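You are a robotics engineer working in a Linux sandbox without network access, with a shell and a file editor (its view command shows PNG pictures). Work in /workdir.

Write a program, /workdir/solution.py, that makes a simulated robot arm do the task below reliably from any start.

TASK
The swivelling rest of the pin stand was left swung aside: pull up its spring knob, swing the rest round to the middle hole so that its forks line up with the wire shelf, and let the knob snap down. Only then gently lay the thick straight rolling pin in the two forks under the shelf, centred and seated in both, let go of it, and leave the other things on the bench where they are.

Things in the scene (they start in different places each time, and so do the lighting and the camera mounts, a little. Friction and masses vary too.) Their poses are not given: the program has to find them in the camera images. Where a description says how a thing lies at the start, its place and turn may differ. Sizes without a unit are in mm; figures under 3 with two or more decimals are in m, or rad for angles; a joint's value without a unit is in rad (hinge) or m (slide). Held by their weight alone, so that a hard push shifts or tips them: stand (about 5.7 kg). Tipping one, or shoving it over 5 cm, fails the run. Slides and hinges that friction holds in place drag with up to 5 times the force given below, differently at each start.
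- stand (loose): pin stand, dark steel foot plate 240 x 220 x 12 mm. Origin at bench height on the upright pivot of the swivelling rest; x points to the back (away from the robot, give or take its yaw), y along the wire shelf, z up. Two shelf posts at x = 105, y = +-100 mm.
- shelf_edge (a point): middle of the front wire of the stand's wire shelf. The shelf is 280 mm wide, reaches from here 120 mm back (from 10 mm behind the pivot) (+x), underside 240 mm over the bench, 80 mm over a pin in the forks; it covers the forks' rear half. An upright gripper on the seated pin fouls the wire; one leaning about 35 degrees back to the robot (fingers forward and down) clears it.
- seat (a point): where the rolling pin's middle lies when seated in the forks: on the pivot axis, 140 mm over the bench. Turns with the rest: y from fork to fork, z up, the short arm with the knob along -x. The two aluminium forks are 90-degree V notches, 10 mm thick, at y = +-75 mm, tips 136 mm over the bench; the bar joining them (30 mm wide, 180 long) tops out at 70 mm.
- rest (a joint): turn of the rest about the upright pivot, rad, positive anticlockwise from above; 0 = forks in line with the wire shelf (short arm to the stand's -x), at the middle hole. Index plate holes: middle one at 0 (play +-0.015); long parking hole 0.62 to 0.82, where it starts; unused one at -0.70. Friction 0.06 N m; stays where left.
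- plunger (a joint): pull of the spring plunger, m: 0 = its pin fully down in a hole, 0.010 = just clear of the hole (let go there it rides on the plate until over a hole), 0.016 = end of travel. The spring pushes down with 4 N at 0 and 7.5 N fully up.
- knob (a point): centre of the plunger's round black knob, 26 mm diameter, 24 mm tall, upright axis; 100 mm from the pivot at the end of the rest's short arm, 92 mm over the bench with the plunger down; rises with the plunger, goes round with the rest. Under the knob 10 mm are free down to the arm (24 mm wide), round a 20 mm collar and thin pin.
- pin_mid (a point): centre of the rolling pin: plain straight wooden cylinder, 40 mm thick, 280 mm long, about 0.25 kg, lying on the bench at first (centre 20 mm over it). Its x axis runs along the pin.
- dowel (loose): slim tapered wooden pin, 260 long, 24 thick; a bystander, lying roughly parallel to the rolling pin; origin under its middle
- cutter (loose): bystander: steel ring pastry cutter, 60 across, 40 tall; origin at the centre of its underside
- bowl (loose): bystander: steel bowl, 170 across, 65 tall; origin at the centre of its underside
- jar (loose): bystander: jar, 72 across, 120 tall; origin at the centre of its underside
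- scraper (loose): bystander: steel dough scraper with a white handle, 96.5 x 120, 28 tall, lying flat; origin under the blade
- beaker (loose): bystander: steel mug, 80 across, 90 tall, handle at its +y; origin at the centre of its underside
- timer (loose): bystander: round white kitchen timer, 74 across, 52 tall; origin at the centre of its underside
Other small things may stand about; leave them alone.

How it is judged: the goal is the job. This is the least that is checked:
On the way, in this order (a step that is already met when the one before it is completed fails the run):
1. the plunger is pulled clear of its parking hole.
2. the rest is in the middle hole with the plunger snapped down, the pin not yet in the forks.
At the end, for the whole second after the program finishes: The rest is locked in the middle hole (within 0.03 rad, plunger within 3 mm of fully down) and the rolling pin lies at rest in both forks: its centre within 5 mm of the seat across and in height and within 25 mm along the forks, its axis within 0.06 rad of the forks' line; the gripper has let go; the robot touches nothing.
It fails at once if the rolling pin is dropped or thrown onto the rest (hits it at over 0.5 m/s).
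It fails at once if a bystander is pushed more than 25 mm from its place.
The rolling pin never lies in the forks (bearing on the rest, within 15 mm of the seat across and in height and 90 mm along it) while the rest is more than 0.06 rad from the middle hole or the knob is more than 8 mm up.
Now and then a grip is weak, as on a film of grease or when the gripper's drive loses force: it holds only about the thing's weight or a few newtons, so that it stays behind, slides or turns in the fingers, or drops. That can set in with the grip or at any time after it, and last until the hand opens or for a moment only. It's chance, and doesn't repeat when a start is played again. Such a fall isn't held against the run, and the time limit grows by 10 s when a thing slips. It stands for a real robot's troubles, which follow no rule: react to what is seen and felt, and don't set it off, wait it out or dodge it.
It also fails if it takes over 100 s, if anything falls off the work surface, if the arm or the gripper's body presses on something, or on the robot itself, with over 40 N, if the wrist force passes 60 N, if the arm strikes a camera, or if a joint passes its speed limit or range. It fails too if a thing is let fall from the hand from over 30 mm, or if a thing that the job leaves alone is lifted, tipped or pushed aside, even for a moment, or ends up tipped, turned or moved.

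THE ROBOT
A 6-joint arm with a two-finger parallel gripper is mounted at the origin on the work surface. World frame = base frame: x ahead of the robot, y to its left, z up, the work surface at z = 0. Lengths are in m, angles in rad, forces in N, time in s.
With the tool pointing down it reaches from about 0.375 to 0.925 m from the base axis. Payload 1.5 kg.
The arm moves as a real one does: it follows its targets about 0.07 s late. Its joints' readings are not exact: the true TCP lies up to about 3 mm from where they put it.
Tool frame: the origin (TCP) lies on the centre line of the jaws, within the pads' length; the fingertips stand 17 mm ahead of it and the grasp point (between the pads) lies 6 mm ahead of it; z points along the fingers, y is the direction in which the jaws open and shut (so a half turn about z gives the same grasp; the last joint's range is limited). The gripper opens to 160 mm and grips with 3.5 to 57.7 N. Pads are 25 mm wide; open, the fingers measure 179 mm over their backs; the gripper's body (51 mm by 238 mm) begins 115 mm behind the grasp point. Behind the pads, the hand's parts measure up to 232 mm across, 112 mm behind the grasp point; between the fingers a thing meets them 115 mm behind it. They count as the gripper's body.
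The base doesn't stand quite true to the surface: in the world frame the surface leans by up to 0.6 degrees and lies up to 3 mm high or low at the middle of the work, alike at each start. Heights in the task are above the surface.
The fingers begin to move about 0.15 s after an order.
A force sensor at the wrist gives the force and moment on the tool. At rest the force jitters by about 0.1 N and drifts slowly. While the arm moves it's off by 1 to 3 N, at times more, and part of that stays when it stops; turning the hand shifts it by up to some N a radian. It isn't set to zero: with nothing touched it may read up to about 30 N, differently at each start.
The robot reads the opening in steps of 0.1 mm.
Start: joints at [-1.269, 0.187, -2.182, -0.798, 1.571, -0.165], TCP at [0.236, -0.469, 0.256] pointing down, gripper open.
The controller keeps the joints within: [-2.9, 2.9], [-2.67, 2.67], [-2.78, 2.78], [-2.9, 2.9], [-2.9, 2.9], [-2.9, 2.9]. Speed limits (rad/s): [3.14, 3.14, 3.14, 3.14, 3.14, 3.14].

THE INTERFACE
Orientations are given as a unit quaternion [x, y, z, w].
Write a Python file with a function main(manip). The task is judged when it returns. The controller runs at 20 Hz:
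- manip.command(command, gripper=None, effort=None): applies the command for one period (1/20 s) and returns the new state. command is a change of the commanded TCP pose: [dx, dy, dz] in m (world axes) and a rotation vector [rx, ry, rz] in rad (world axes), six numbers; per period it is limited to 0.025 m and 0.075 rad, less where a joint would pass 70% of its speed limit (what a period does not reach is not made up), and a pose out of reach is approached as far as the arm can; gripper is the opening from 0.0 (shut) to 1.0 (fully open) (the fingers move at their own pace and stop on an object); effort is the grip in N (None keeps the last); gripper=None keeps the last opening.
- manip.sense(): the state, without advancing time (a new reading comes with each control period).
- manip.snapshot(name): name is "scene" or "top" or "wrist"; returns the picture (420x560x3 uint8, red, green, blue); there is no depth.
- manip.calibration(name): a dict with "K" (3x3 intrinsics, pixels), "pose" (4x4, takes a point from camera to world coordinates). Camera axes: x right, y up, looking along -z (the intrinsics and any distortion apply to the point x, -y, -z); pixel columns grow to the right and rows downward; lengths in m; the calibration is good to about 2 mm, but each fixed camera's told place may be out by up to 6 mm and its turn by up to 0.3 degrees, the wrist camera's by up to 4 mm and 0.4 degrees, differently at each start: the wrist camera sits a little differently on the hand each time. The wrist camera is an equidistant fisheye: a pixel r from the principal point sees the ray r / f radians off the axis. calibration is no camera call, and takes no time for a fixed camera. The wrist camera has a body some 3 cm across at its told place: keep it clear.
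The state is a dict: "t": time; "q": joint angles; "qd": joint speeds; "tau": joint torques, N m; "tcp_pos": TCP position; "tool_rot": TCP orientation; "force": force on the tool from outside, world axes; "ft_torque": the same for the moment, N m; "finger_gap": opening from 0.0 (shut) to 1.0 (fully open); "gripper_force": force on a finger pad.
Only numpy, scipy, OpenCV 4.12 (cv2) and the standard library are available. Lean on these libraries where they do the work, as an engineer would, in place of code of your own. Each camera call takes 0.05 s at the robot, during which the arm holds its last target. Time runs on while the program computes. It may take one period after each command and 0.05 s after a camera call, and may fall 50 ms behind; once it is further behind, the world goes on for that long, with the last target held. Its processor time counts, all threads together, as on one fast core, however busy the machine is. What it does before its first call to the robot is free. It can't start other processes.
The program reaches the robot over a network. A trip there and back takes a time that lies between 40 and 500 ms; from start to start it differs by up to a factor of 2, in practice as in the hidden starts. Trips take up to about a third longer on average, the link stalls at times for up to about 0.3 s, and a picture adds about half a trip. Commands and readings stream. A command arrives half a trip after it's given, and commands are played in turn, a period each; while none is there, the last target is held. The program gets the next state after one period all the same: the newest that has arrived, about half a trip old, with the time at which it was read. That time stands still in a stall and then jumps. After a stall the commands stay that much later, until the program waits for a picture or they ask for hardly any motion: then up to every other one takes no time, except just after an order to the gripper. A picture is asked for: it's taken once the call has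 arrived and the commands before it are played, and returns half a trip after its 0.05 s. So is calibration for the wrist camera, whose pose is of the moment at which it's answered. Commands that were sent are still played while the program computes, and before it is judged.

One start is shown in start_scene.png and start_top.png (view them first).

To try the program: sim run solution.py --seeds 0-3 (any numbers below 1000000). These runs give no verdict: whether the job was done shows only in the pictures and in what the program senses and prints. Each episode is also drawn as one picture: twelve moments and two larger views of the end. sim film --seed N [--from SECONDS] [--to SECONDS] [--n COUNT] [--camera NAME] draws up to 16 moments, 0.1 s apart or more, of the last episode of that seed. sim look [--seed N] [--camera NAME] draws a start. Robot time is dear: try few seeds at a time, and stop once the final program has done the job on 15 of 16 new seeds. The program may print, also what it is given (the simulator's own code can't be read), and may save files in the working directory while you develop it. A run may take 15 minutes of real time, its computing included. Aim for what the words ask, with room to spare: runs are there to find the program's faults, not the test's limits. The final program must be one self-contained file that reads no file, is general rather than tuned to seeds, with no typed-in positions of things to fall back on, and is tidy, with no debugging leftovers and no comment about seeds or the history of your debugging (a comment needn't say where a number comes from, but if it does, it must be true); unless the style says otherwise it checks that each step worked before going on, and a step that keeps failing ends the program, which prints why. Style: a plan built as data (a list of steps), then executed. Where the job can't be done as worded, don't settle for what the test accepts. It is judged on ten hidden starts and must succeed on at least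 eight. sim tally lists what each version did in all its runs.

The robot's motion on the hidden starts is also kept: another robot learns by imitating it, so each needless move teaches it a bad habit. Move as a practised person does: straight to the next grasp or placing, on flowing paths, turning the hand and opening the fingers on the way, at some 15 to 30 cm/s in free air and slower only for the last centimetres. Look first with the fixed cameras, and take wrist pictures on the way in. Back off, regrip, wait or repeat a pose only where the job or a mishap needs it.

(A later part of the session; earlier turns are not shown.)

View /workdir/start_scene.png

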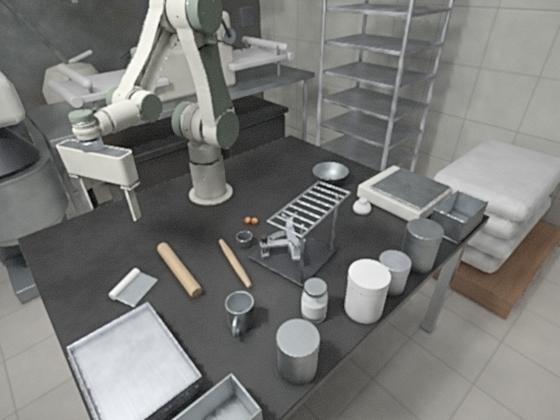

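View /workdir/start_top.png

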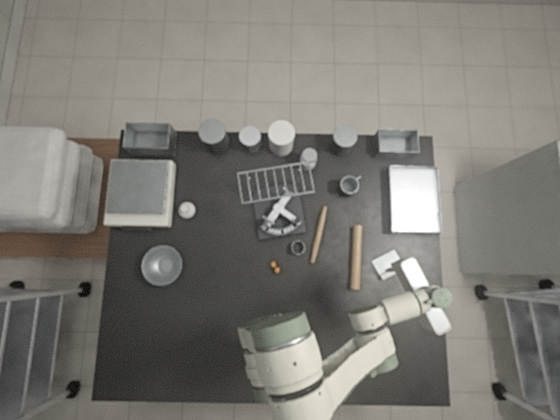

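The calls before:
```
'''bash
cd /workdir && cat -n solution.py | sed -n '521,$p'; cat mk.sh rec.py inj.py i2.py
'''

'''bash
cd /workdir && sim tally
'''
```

```text
   521	
   522	    return max(np.arange(-0.004, 0.018, 0.001), key=rim_contrast)
   523	
   524	
   525	def woodiness(view):
   526	    """Red less blue, raised where glare washes it out: high on wood and low on bench and steel, but blurred."""
   527	    red, _, blue = cv2.split(cv2.GaussianBlur(view.image.astype(np.float32), (0, 0), 0.7))
   528	    return np.minimum((red - blue) * (1 + np.maximum(red - 225, 0) / 35), np.maximum(red - blue, 50))
   529	
   530	
   531	def find_pin(view):
   532	    """The pin's rough pose if it lies on the bench, and the length of it that shows.
   533	
   534	    The pin is the longest stretch of wood that is thicker than the slim dowel.
   535	    """
   536	    zoom, least = (1 if view.fisheye else 3), 0.015
   537	    tint, light = (cv2.resize(channel, None, fx=zoom, fy=zoom) for channel in (woodiness(view), view.grey))
   538	    wood = (tint > np.minimum(0.18 * light + 4, 26)) & (tint > 0.5 * cv2.dilate(tint, np.ones((9 * zoom,) * 2)))
   539	    wood = cv2.morphologyEx(wood.astype(np.uint8), cv2.MORPH_CLOSE, cv2.getStructuringElement(cv2.MORPH_ELLIPSE, (9, 9)))
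   540	    inset = cv2.distanceTransform(np.pad(wood, 1), cv2.DIST_L2, 5)[1:-1, 1:-1] - 0.5
   541	    rows, cols = np.nonzero(inset > 3)
   542	    points = view.on_plane((np.column_stack([cols, rows]) + 0.5) / zoom - 0.5, PIN_RADIUS)
   543	    inset = inset[rows, cols] / zoom / view.focal * np.linalg.norm(points - view.eye, axis=1)
   544	    core = np.zeros_like(wood)
   545	    core[rows, cols] = (inset > least) & (np.abs(np.hypot(points[:, 0], points[:, 1]) - 0.6) < 0.4)
   546	    labels = cv2.connectedComponents(cv2.dilate(core, np.ones((5, 5))))[1][rows, cols] * core[rows, cols]
   547	    pin, length = None, 0
   548	    for label in np.unique(labels[labels > 0]):
   549	        mine = points[labels == label]
   550	        if len(mine) < 20 or not 0.86 < np.percentile(inset[labels == label], 90) / PIN_RADIUS < 1.5:
   551	            continue
   552	        middle = mine.mean(0)
   553	        axis = np.linalg.svd(mine - middle, full_matrices=False)[2][0]
   554	        along = (mine - middle) @ axis
   555	        low, high = along.min() - least, along.max() + least
   556	        if length < high - low < 1.4 * PIN_LENGTH:
   557	            length, missing = high - low, max(PIN_LENGTH - high + low, 0)
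   558	            free_ends = view.sees(middle + np.outer([low - 0.015, high + 0.015], axis), view.hand).astype(int)
   559	            pin = pin_frame(middle + (low + high + (free_ends[0] - free_ends[1]) * missing) / 2 * axis, axis)
   560	    return pin, length
   561	
   562	
   563	def triangulate_pin(sightings):
   564	    """The pin's pose at any height, from (view, pin, length) sightings that each show both its ends."""
   565	    normal, offset = np.zeros((2, 3, 3)), np.zeros((2, 3, 1))
   566	    for view, pin, length in sightings:
   567	        ends = apply(facing(pin, sightings[0][1][:3, 0]), [(-length / 2, 0, 0), (length / 2, 0, 0)])
   568	        rays = unit(ends - view.eye)
   569	        across = np.eye(3) - rays[:, :, None] * rays[:, None, :]
   570	        normal, offset = normal + across, offset + across @ view.eye[:, None]
   571	    ends = np.linalg.solve(normal, offset)[..., 0]
   572	    return pin_frame(ends.mean(0), ends[1] - ends[0])
   573	
   574	
   575	def slide_to_ends(view, tint, pin):
   576	    """The pin's frame slid along its axis to where the wood is, or None if the wood there isn't pin-long."""
   577	    along = np.arange(-PIN_LENGTH, PIN_LENGTH, 0.002)
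   578	    towards = unit(apply(inv(pin), view.eye) * (0, 1, 1))
   579	    stripes = [PIN_RADIUS * apply(turn(x=roll), towards) for roll in (0, -0.6, -0.3, 0.3, 0.6)]
   580	    points = apply(pin, np.outer(along, (1, 0, 0)) + np.array(stripes)[:, None])
   581	    seen = view.sees(points[0], view.hand)
   582	    profile = sample(tint, view.project(points)).max(0)
   583	    wood = profile > max(15, 0.5 * np.median(profile[np.abs(along) < 0.3 * PIN_LENGTH]))
   584	    slides = along[np.abs(along) < 0.3 * PIN_LENGTH]
   585	    covered = np.abs(along - slides[:, None]) < PIN_LENGTH / 2
   586	    near = np.abs(along - slides[:, None]) < PIN_LENGTH / 2 + 0.012
   587	    wrong = (near & (covered != wood) & seen).sum(1)
   588	    best = np.argmin(wrong + np.abs(slides))
   589	    return pin @ shift(x=slides[best]) if wrong[best] < 0.2 * (covered[best] & seen).sum() else None
   590	
   591	
   592	def fit_pin(view, pin, spread, reaches=(12, 6)):
   593	    """The pin's pose refined on a wrist picture, or None if it isn't there.
   594	
   595	    spread is for its y, z, pitch and yaw. Colour finds the outline; the sharper red channel places it.
   596	    Shading eats into the pin's sides, so its apparent width is fitted too.
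   597	    """
   598	    def refined(guess, channel, reaches, start=None):
   599	        eye = apply(inv(guess), view.eye)
   600	        sideways = unit(np.cross((1, 0, 0), eye))
   601	
   602	        def frames_of(params):
   603	            frame, wider = guess @ pose(params[:3], (0, params[3], params[4])), params[5] * sideways
   604	            return {"pin": frame, "one side": frame @ shift(*wider), "other side": frame @ shift(*-wider)}
   605	
   606	        params = fit_edges(view, channel, pin_edges(eye), frames_of, [0.005, *spread, 0.0005],
   607	                           reaches, view.hand, start)[0]
   608	        return frames_of(params), params
   609	
   610	    tint, red = woodiness(view), cv2.GaussianBlur(view.image[..., 0].astype(np.float32), (0, 0), 0.6)
   611	    frames, params = refined(pin, tint, reaches)
   612	    slid = slide_to_ends(view, tint, frames["pin"])
   613	    if slid is None:
   614	        return None
   615	    frames, _ = refined(pin @ inv(frames["pin"]) @ slid, red, (5, 2), params)
   616	    shown, pixels, normals = outline(view, pin_edges(apply(inv(frames["pin"]), view.eye)), frames, view.hand)
   617	    inside, outside = sample(tint, np.array([pixels - 4 * normals, pixels + 4 * normals]))
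   618	    borne_out, at_ends = inside - outside > 10, (shown.frame == "pin") & (pixels[:, 1] > 10)
   619	    plausible = borne_out.mean() > 0.7 and borne_out[at_ends].sum() >= 0.3 * at_ends.sum()
   620	    return frames["pin"] if plausible else None
   621	
   622	
   623	def find_pin_below(view, share):
   624	    """The pin's pose on the bench, from a wrist picture that shows at least a share of it; else None."""
   625	    pin, length = find_pin(view)
   626	    return fit_pin(view, pin, [0.005, 0.004, 0.02, 0.03]) if length > share * PIN_LENGTH else None
   627	
   628	
   629	def pin_frame(centre, axis):
   630	    """A frame with x along the pin and y level."""
   631	    axis = unit(axis)
   632	    return shift(*centre) @ turn(z=np.arctan2(axis[1], axis[0])) @ turn(y=-np.arcsin(axis[2]))
   633	
   634	
   635	def facing(pin, direction):
   636	    """The pin's frame, turned end for end if need be so that its x axis goes with a direction."""
   637	    return pin if pin[:3, 0] @ direction >= 0 else pin @ turn(z=np.pi)
   638	
   639	
   640	# ---------------------------------------------------------------- choosing a grasp
   641	
   642	def box_points(low, high, counts):
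   643	    return np.stack(np.meshgrid(*map(np.linspace, low, high, counts)), axis=-1).reshape(-1, 3) / 1000
   644	
   645	
   646	# The hand, open for the pin: fingers, body and camera, in the tool frame.
   647	HAND_POINTS = np.vstack([box_points((-13, 29, -106), (13, 40, 17), (3, 2, 20)),
   648	                         box_points((-13, -40, -106), (13, -29, 17), (3, 2, 20)),
   649	                         box_points((-26, -119, -200), (26, 119, -106), (3, 25, 12)),
   650	                         box_points((58, -3, -196), (88, 28, -166), (3, 3, 3))])
   651	# The locked stand as boxes in its own frame, with the bench under it.
   652	OBSTACLES = np.array([((-2000, -2000, -500), (2000, 2000, -3)), ((-123, -113, 0), (123, 113, 15)),
   653	                      ((-117, -98, 0), (-45, 98, 33)), ((-18, -93, 0), (18, 93, 73)),
   654	                      ((-118, -15, 0), (0, 15, 73)), ((-116, -16, 0), (-84, 16, 107)),
   655	                      ((-33, 67, 0), (33, 83, 139)), ((-33, -83, 0), (33, -67, 139)),
   656	                      ((95, 90, 0), (115, 110, 250)), ((95, -110, 0), (115, -90, 250)),
   657	                      ((0, -150, 232), (140, 150, 256))]) / 1000
   658	
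   659	
   660	def arm_has_room(tool):
   661	    """Whether the arm can hold the hand so without folding onto itself or overreaching."""
   662	    elbow, wrist = arm_fold(tool[:3, 3], tool[:3, 2])
   663	    return -2.76 < elbow < -0.3 and wrist > -2.82
   664	
   665	
   666	def hand_is_clear(tool, stand):
   667	    points = apply(inv(stand) @ tool, HAND_POINTS)[:, None]
   668	    return arm_has_room(tool) and not ((points > OBSTACLES[:, 0]) & (points < OBSTACLES[:, 1])).all(2).any()
   669	
   670	
   671	def way_out(pin, stand):
   672	    """How far to draw the pin along its axis, away from the stand, before it can be lifted without catching."""
   673	    local = inv(stand) @ pin
   674	    away = np.sign(local[:2, 0] @ local[:2, 3]) * unit(local[:3, 0] * (1, 1, 0))
   675	    body = apply(local, np.outer(np.linspace(-0.5, 0.5, 30), (PIN_LENGTH, 0, 0)))[:, None]
   676	    margin = (PIN_RADIUS, PIN_RADIUS, -0.01)
   677	    for distance in np.arange(0, 0.2, 0.02):
   678	        points = body + distance * away
   679	        if not ((points > OBSTACLES[:, 0] - margin) & (points < OBSTACLES[:, 1] + margin)).all(2).any():
   680	            return stand[:3, :3] @ away * distance
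   681	    raise StepFailed("the pin is caught in the stand")
   682	
   683	
   684	def approach(pin, grasp, back):
   685	    """The hand on its way to a grasp; it stands more upright the further back it is."""
   686	    roll = np.arctan2(pin[2, 1], pin[2, 2])
   687	    return pin @ turn(x=-0.6 * roll * max(back / LOOK_BACK - 0.4, 0)) @ grasp @ shift(z=-back)
   688	
   689	
   690	def choose_grasp(pin, stand):
   691	    """The pin's frame rolled to suit the hand, and the grasp in that frame: as central and upright as is clear."""
   692	    for along, roll in product((0, 0.025, -0.025, 0.045, -0.045), (0, 0.3, -0.3, 0.6, -0.6, 0.8, -0.8)):
   693	        rolled, grasp = pin @ turn(x=roll), shift(x=along) @ HAND_DOWN
   694	        if all(hand_is_clear(approach(rolled, grasp, back), stand) for back in np.linspace(0, LOOK_BACK, 6)):
   695	            return rolled, grasp
   696	    raise StepFailed("the pin lies where the hand can't get at it")
   697	
   698	
   699	# ---------------------------------------------------------------- the job
   700	
   701	class Job:
   702	    """What is known of the scene, and the steps that act on it."""
   703	
   704	    def __init__(self, manip):
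   705	        self.manip = manip
   706	        self.arm = Arm(manip)
   707	        self.wrist_intrinsics = self.wrist_mount = None
   708	        self.stand = self.pin = None        # poses in the world
   709	        self.angle = np.mean(PARKED)        # of the rest
   710	        self.pull = 0.0                     # of the knob
   711	        self.grasp = self.hold = None       # the tool in the pin's frame, as planned and as it is
   712	        self.bench_grasp = None             # where the hand last took the pin from the bench
   713	        self.pin_side = None                # whether the pin's x goes with the stand's y or against it
   714	        self.rest_locked = self.pin_seated = False
   715	        self.unloaded = None                # the force read with nothing in the hand
   716	
   717	    def fixed_view(self, name):
   718	        image, told = self.arm.snapshot(name), self.manip.calibration(name)
   719	        return View(image, np.array(told["K"]), np.array(told["pose"]), False, self.arm.pose, self.arm.gap)
   720	
   721	    def wrist_view(self):
   722	        self.arm.wait(PERIOD)
   723	        image = self.arm.snapshot("wrist")
   724	        return View(image, self.wrist_intrinsics, self.arm.pose @ self.wrist_mount, True,
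   725	                    self.arm.pose, self.arm.gap)
   726	
   727	    def past_shelf(self, near, far, height):
   728	        """An upright waypoint between a pose at the stand and one away from it, before the shelf's corner."""
   729	        start, end = apply(inv(self.stand), [near[:3, 3], far[:3, 3]])
   730	        share = min(0.26 / max(abs(end[1] - start[1]), 1e-3), 1.0 if end[0] > -0.06 else 0.6)
   731	        x, y, _ = start + share * (end - start)
   732	        point = np.array([min(x, -0.06), y, height])
   733	        to_near, to_far = np.linalg.norm([start, end] - point, axis=1)
   734	        turned = Slerp([0, 1], Rotation.from_matrix([near[:3, :3], far[:3, :3]]))(to_near / (to_near + to_far))
   735	        return shift(*apply(self.stand, point)) @ turn(z=heading(turned.as_matrix())) @ turn(x=np.pi)
   736	
   737	    def open_fingers(self, gap):
   738	        self.arm.fingers(gap)
   739	        if not self.arm.wait(1.5, lambda: self.arm.gap > gap - 0.012):
   740	            raise StepFailed("the fingers don't open")
   741	
   742	    def survey(self):
   743	        top = self.fixed_view("top")
   744	        self.stand = find_stand(top)
   745	        self.pin, length = find_pin(top)
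   746	        if length < 0.7 * PIN_LENGTH:
   747	            self.pin, length = max((self.pin, length), find_pin(self.fixed_view("scene")), key=lambda seen: seen[1])
   748	        if length < 0.4 * PIN_LENGTH:
   749	            raise StepFailed("the rolling pin isn't in view")
   750	
   751	    def calibrate_wrist(self):
   752	        told = self.manip.calibration("wrist")
   753	        self.arm.state = self.manip.sense()
   754	        self.wrist_intrinsics = np.array(told["K"])
   755	        self.wrist_mount = inv(self.arm.pose) @ np.array(told["pose"])
   756	        self.wrist_mount = self.wrist_mount @ wrist_mount_error(self.wrist_view())
   757	
   758	    # -- the rest
   759	
   760	    def knob_grasp(self, pull=0.0):
   761	        return stand_frames(self.stand, self.angle, pull)["knob"] @ turn(z=KNOB_TWIST) @ turn(y=-KNOB_LEAN) @ HAND_DOWN
   762	
   763	    def swung(self, angle):
   764	        """The hand carried round the pivot to an angle of the rest, so that the knob doesn't twist in it."""
   765	        return self.stand @ turn(z=angle - self.angle) @ inv(self.stand) @ self.arm.target
   766	
   767	    def measure_stand(self, view, angle, yaw_spread=0.001):
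   768	        self.stand, self.angle, self.pull = fit_stand(view, self.stand, angle, (0.005, yaw_spread, 0.05), view.hand)
   769	
   770	    def judge_lock(self):
   771	        """With the knob let go: within the hole's play it must be down; a little off, it must look so."""
   772	        self.rest_locked = abs(self.angle) < HOLE_PLAY or (abs(self.angle) < 0.025 and self.pull < 0.6 * KNOB_CLEAR)
< truncated lines 253-332 >
...N_RADIUS - 0.004
   853	
   854	    def pin_on_bench(self):
   855	        return self.pin[2, 3] < 1.4 * PIN_RADIUS
   856	
   857	    def at_stand(self, frame):
   858	        return bool((np.abs(apply(inv(self.stand), frame[:3, 3])[:2]) < (0.25, 0.15)).all())
   859	
   860	    def travel(self, first, last, stop=lambda: False):
   861	        """Move by way of one pose to another, round the shelf if just one of the two is at the stand."""
   862	        vias = [Via(first, FAST, 0.07), Via(last, FAST)]
   863	        if self.at_stand(first) != self.at_stand(last):
   864	            near, far = (first, last) if self.at_stand(first) else (last, first)
   865	            vias.insert(1, Via(self.past_shelf(near, far, CARRY_HEIGHT), FAST, 0.1))
   866	        return self.arm.move(*vias, stop=stop)
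   867	
   868	    def raised(self, height):
   869	        """The hand drawn back along its fingers until it is at least so high."""
   870	        tool = self.arm.target
   871	        return tool @ shift(z=min(tool[2, 3] - height, 0) / -tool[2, 2])
   872	
   873	    def stood_off(self):
   874	        """The hand where it can set off from: over the forks, back from the shelf, leaning half as much."""
   875	        tool = self.arm.target
   876	        if not self.at_stand(tool):
   877	            return self.raised(LOOK_BACK)
   878	        x, y, z = apply(inv(self.stand), tool[:3, 3])
   879	        result = turn(*(0.5 * np.cross(tool[:3, 2], (0, 0, -1)))) @ tool
   880	        result[:3, 3] = apply(self.stand, (min(x, -0.06), y, max(z, CARRY_HEIGHT)))
   881	        return result
   882	
   883	    def plan_grasp(self, pin):
   884	        self.pin, self.grasp = choose_grasp(pin_frame(pin[:3, 3], pin[:3, 0]), self.stand)
   885	
   886	    def reach_pin(self):
   887	        """Of the two ways round to take the pin, use the nearer, unless it winds the last joint up too far."""
   888	        pin = facing(self.pin, self.arm.target[:3, 0])
   889	        if unit(pin[:2, 0]) @ unit(pin[:2, 3]) < np.cos(2.3):
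   890	            pin = pin @ turn(z=np.pi)
   891	        self.plan_grasp(pin)
   892	        self.arm.fingers(PIN_GAP)
   893	        self.travel(self.stood_off(), self.pin_grasp(LOOK_BACK))
   894	
   895	    def see_pin(self):
   896	        view = self.wrist_view()
   897	        if self.pin_on_bench():
   898	            pin = find_pin_below(view, 0.4)
   899	        else:
   900	            pin = fit_pin(view, self.pin, [0.01, 0.01, 0.06, 0.06], (24, 12, 6))
   901	        if pin is None or np.linalg.norm(pin[:3, 3] - self.pin[:3, 3]) > 0.08:
   902	            raise StepFailed("the pin isn't under the hand")
   903	        self.plan_grasp(facing(pin, self.pin[:3, 0]))
   904	
   905	    def grip_pin(self):
   906	        self.arm.move(Via(self.pin_grasp(0.055), FAST, 0.03), Via(self.pin_grasp(), NEAR), bump=12, closing=PIN_GRIP)
   907	        if not self.arm.await_grip(2 * PIN_RADIUS):
   908	            raise StepFailed("the pin isn't between the fingers")
   909	        self.hold = self.grasp
   910	        if self.pin_on_bench():
   911	            self.bench_grasp = self.pin_grasp()
   912	
   913	    def carry_pin(self):
   914	        self.pin_side = 1 if self.pin[:3, 0] @ self.stand[:3, 1] > 0 else -1
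   915	        drawn = way_out(self.pin, self.stand)
   916	        if drawn.any():
   917	            self.arm.move(Via(shift(z=0.015) @ self.arm.target, SLOW, 0.01),
   918	                          Via(shift(z=0.025) @ shift(*drawn) @ self.arm.target, SLOW), bump=10)
   919	        lifted = shift(z=max(0.17 - self.arm.target[2, 3], 0.025)) @ self.arm.target
   920	        if not self.travel(lifted, self.seat_grasp(SEAT_BACK), self.pin_lost):
   921	            raise StepFailed("the pin slipped from the fingers")
   922	
   923	    def see_forks(self):
   924	        """Measure how the pin sits in the fingers, and where the forks are for the hand as it is now turned."""
   925	        view = self.wrist_view()
   926	        expected = self.arm.pose @ inv(self.hold)
   927	        fits = (fit_pin(view, expected @ turn(y=pitch), [0.001, 0.005, 0.03, 0.002]) for pitch in (0, 0.25, -0.25))
   928	        pin = None if self.pin_lost() else next((fit for fit in fits if fit is not None), None)
   929	        if pin is None:
   930	            raise StepFailed("the pin has slipped in the fingers")
   931	        self.stand = fit_stand(view, self.stand, self.angle, (0.0005, 0.001, 0.001), {**view.hand, "pin": pin})[0]
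   932	        slip = inv(expected) @ pin
   933	        if abs(slip[0, 3]) > 0.01 or abs(slip[2, 3]) > 0.007 or abs(slip[2, 0]) > 0.11:
   934	            self.hold = inv(pin) @ self.arm.pose
   935	            if not hand_is_clear(self.seat_grasp(), self.stand):
   936	                raise StepFailed("the pin has turned too far in the fingers")
   937	
   938	    def seat_pin(self):
   939	        """Lower the pin until the forks bear its weight, or press on it a little short of the seat."""
   940	        carrying, seated = self.arm.force[2], self.seat_grasp()[2, 3]
   941	        doubt = 0.0025 if self.hold is self.grasp else 0.007
   942	
   943	        def borne():
   944	            support, height = self.arm.force[2] - carrying, self.arm.pose[2, 3] - seated
   945	            return (support > 1.8 and height < 0.002) or (support > 6 and height < 0.012)
   946	
   947	        self.arm.move(Via(self.seat_grasp(0.022), NEAR), Via(self.seat_grasp(doubt + 0.003), SLOW),
   948	                      Via(self.seat_grasp(doubt), 0.015), Via(self.seat_grasp(-0.009), CREEP),
   949	                      stop=lambda: borne() or self.pin_lost(), bump=30)
   950	        if self.pin_lost():
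   951	            raise StepFailed("the pin slipped from the fingers")
   952	        if not self.arm.wait(0.6, borne):
   953	            raise StepFailed("the pin didn't meet the forks")
   954	
   955	    def release_pin(self):
   956	        self.open_fingers(PIN_GAP)
   957	        self.arm.move(Via(self.arm.target @ shift(z=-0.055), 0.18))
   958	
   959	    def check_pin(self):
   960	        """The camera judges distance poorly, but a pin at rest on the seat's line of sight can only be in the V."""
   961	        seat = self.seat()
   962	        pin = fit_pin(self.wrist_view(), seat, [0.005, 0.003, 0.02, 0.03])
   963	        self.pin_seated = pin is not None and bool(
   964	            (np.abs(inv(seat) @ pin)[[0, 1, 2, 1, 2], [3, 3, 3, 0, 0]] < (0.018, 0.007, 0.018, 0.05, 0.1)).all())
   965	        if not self.pin_seated:
   966	            raise StepFailed("the pin doesn't lie centred in the forks")
   967	
   968	    def abandon_grasp(self):
   969	        """After a miss: open the fingers and go back up to look again."""
   970	        self.open_fingers(PIN_GAP)
   971	        self.arm.move(Via(self.pin_grasp(LOOK_BACK), NEAR))
   972	
   973	    def recover_pin(self):
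   974	        """After a mishap with the pin: put it back if it is still held, then find where it has come to rest."""
   975	        self.arm.settle()
   976	        if abs(self.arm.gap - 2 * PIN_RADIUS) < 0.004 and self.bench_grasp is not None:
   977	            self.arm.move(Via(self.raised(CARRY_HEIGHT), NEAR))
   978	            self.travel(self.stood_off(), shift(z=0.15) @ self.bench_grasp, self.pin_lost)
   979	            self.arm.fingers(0, 8.0)
   980	            self.arm.move(Via(shift(z=0.002) @ self.bench_grasp, 0.08), stop=self.pin_lost)
   981	        self.open_fingers(PIN_GAP)
   982	        at_stand = self.at_stand(self.arm.target)
   983	        self.arm.move(Via(self.raised(CARRY_HEIGHT if at_stand else LOOK_BACK), 0.18))
   984	        if at_stand and self.pin_side:
   985	            with suppress(StepFailed):
   986	                return self.check_pin()
   987	        self.pin = self.resting_pin()
   988	
   989	    def resting_pin(self):
   990	        earlier = None
   991	        for _ in range(8):
   992	            pin = self.sight_pin()
   993	            if pin is not None and earlier is not None and np.linalg.norm(pin[:3, 3] - earlier[:3, 3]) < 0.008:
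   994	                return pin
   995	            earlier = pin
   996	        raise StepFailed("the pin can't be found lying still")
   997	
   998	    def sight_pin(self):
   999	        """The pin's pose: from the wrist if it lies on the bench below, else from the fixed cameras.
  1000	
  1001	        If they don't show it well enough, the hand moves out of their way for the next try.
  1002	        """
  1003	        pin = find_pin_below(self.wrist_view(), 0.9)
  1004	        if pin is not None:
  1005	            return pin
  1006	        sightings = [(view, *find_pin(view)) for view in map(self.fixed_view, ("top", "scene"))]
  1007	        sightings = [sighting for sighting in sightings if sighting[2] > 0.8 * PIN_LENGTH]
  1008	        if len(sightings) == 2:
  1009	            pin = triangulate_pin(sightings)
  1010	            return pin if pin[2, 3] > 2 * PIN_RADIUS or abs(pin[2, 0]) > 0.1 else sightings[0][1]
  1011	        if sightings and not self.at_stand(sightings[0][1]):
  1012	            return sightings[0][1]
  1013	        if apply(inv(self.stand), self.arm.target[:3, 3])[1] > -0.35:
  1014	            self.travel(self.stood_off(), self.stand @ shift(-0.06, -0.4, 0.24) @ HAND_DOWN)
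  1015	            return None
  1016	        return sightings[0][1] if sightings else None
  1017	
  1018	
  1019	# A step is skipped once done(job) holds. If it fails, recover(job) runs and the plan resumes at the
  1020	# step named by resume, or at the same one.
  1021	Step = namedtuple("Step", "name act recover resume done", defaults=(None, None, lambda job: False))
  1022	KNOB_STEP = dict(recover=Job.leave_knob, resume="grip the knob", done=lambda job: job.rest_locked)
  1023	PIN_STEP = dict(recover=Job.recover_pin, resume="reach for the pin", done=lambda job: job.pin_seated)
  1024	
  1025	PLAN = [
  1026	    Step("find the stand and the pin", Job.survey),
  1027	    Step("calibrate the wrist camera", Job.calibrate_wrist),
  1028	    Step("reach for the knob", Job.reach_knob),
  1029	    Step("look at the knob", Job.see_knob, **KNOB_STEP),
  1030	    Step("grip the knob", Job.grip_knob, **KNOB_STEP),
  1031	    Step("pull the knob up", Job.pull_knob, **KNOB_STEP),
  1032	    Step("swing the rest round", Job.swing_rest, **KNOB_STEP),
  1033	    Step("line up with the middle hole", Job.align_rest, **KNOB_STEP),
  1034	    Step("let the knob snap down", Job.snap_knob, **KNOB_STEP),
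  1035	    Step("reach for the pin", Job.reach_pin, **PIN_STEP),
  1036	    Step("look at the pin", Job.see_pin, **PIN_STEP),
  1037	    Step("grip the pin", Job.grip_pin, Job.abandon_grasp, "look at the pin", PIN_STEP["done"]),
  1038	    Step("carry the pin to the stand", Job.carry_pin, **PIN_STEP),
  1039	    Step("look at the forks", Job.see_forks, **PIN_STEP),
  1040	    Step("lay the pin in the forks", Job.seat_pin, **PIN_STEP),
  1041	    Step("let go of the pin", Job.release_pin, **PIN_STEP),
  1042	    Step("check the pin", Job.check_pin, **PIN_STEP),
  1043	]
  1044	
  1045	
  1046	def main(manip):
  1047	    job, failures = Job(manip), Counter()
  1048	    names = [step.name for step in PLAN]
  1049	    index, recovering = 0, False
  1050	    while index < len(PLAN):
  1051	        step = PLAN[index]
  1052	        try:
  1053	            if recovering:
  1054	                if step.recover:
  1055	                    step.recover(job)
  1056	                index, recovering = names.index(step.resume or step.name), False
  1057	                continue
  1058	            if not step.done(job):
  1059	                step.act(job)
  1060	            index += 1
  1061	        except StepFailed as reason:
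  1062	            failures[step.name] += 1
  1063	            print(f"{job.arm.state['t']:.1f} s, {step.name}: {reason}")
  1064	            if failures[step.name] >= MAX_FAILURES:
  1065	                print(f"Giving up: '{step.name}' keeps failing.")
  1066	                return
  1067	            recovering = True
  1068	    print("Done: the rest is locked and the pin lies in its forks.")
cat solution.py rec.py $1 > run.py

import pickle as _pk, traceback as _tb
_main=main
class _Rec:
    def __init__(s,m): s.m=m;s.log=[];s.shots=[];s.cal={}
    def command(s,c,g=None,e=None):
        r=s.m.command(c,g,e);s.log.append((np.array(c),g,e,r));return r
    def sense(s): return s.m.sense()
    def calibration(s,n):
        r=s.m.calibration(n);s.cal[n]=(r,s.m.sense());return r
    def snapshot(s,n):
        r=s.m.snapshot(n);s.shots.append((n,r,s.m.sense(),len(s.log)));return r
def _wrap(st):
    def act(j):
        t=j.arm.state['t']
        try: st.act(j)
        except StepFailed:
            _dump(j.manip);raise
        finally:
            o=f"  {t:5.2f} {st.act.__name__:15s}";n=st.act.__name__
            if n in('see_knob','pull_knob','align_rest','snap_knob','see_forks'): o+=f" {j.stand[:3,3]*1e3} yaw {heading(j.stand):.4f} ang {j.angle:.4f} pull {j.pull*1e3:.1f}"
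            if n in('pull_knob','align_rest','snap_knob'): o+=f" F {j.arm.force-j.unloaded}"
            if n in('survey','see_pin'): o+=f" {j.pin[:3,3]*1e3} {j.pin[:3,0]} g {j.grasp[0,3] if j.grasp is not None else ''} roll {j.pin[2,1]:.2f}"
            if n=='see_forks': o+=f" inhand {inv(j.hold)[:3,3]*1e3} tilt {inv(j.hold)[2,0]:.3f}"
            if n=='seat_pin': o+=f" dz {(j.arm.pose-j.seat_grasp())[2,3]*1e3:.1f}"
            if n=='check_pin' and _last[0] is not None: o+=f" {apply(inv(j.stand),_last[0][:3,3])*1e3} {_last[0][:3,0]@j.stand[:3,:3]}"
            if n=='release_pin': o+=f" press {max(np.linalg.norm(l[3]['force']-j.arm.force) for l in j.manip.log[-40:]):.1f}"
            if len(o)>25: print(o)
    return st._replace(act=act)
PLAN[:]=map(_wrap,PLAN)
_last=[None];_fp=fit_pin
def fit_pin(*a):
    _last[0]=_fp(*a);return _last[0]
def main(manip):
    np.set_printoptions(suppress=True,precision=2,linewidth=200)
    r=_Rec(manip)
    try: _main(r)
    except Exception: print(_tb.format_exc()[-600:])
    _dump(r)
def _dump(r):
    k='r%05d'%(int(abs(r.cal['top'][0]['pose'][0][3])*1e7)%100000);print('rec',k)
    _pk.dump((r.log,r.shots,r.cal),open(f'd/{k}.pkl','wb'))

_send=Arm.send;_n={}
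def _once(k):
    _n[k]=_n.get(k,0)+1;return _n[k]==1
_cur=[None,None]
def _tag(st):
    def act(j):
        _cur[:]=st.name,j;st.act(j)
    return st._replace(act=act)
PLAN[:]=map(_tag,PLAN)
def send(self,t):
    name,j=_cur
    for k,step,cond in INJECT:
        if name==step and cond(j) and _once(k):
            print('INJECT',k,self.state['t']);_n['left']=6
    if _n.get('left',0)>0:
        _n['left']-=1;o=self.opening;self.opening=(.030 if 'pin' not in name else .050)/FULL_GAP;_send(self,t);self.opening=o
    else: _send(self,t)
Arm.send=send
_loc=lambda j:apply(inv(j.stand),j.arm.target[:3,3])
INJECT=[('pin drops over stand','carry the pin to the stand',lambda j:_loc(j)[1]>-.15)]
```

```text
versions 1-1: 2 runs
version 2, run1.py: 1 runs, on seeds 1; peak wrist force 6 N, highest fall 0 mm, largest shift of a thing to be left alone 2 mm
version 3, run.py: 2 runs, on seeds 0-1; peak wrist force 11 N, highest fall 0 mm, largest shift of a thing to be left alone 2 mm
version 4, run.py: 4 runs, on seeds 0-3; peak wrist force 21 N, highest fall 23 mm, largest shift of a thing to be left alone 25 mm
version 5, run.py: 4 runs, on seeds 3-6; peak wrist force 19 N, highest fall 0 mm, largest shift of a thing to be left alone 2 mm
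version 6, run2.py: 1 runs, on seeds 4; peak wrist force 2 N, highest fall 0 mm, largest shift of a thing to be left alone 2 mm
version 7, run.py: 6 runs, on seeds 7-12; peak wrist force 13 N, highest fall 0 mm, largest shift of a thing to be left alone 2 mm
version 8, run.py: 1 runs, on seeds 13; peak wrist force 15 N, highest fall 0 mm, largest shift of a thing to be left alone 2 mm
version 9, run.py: 1 runs, on seeds 14; peak wrist force 16 N, highest fall 5 mm, largest shift of a thing to be left alone 2 mm
version 10, run.py: 1 runs, on seeds 15; peak wrist force 12 N, highest fall 81 mm, largest shift of a thing to be left alone 2 mm
version 11, run.py: 1 runs, on seeds 16; peak wrist force 10 N, highest fall 8 mm, largest shift of a thing to be left alone 2 mm
version 12, run.py: 2 runs, on seeds 15,17; peak wrist force 11 N, highest fall 115 mm, largest shift of a thing to be left alone 30 mm
version 13, run.py: 2 runs, on seeds 18-19; peak wrist force 18 N, highest fall 40 mm, largest shift of a thing to be left alone 99 mm
The program as it stands hasn't run.
```

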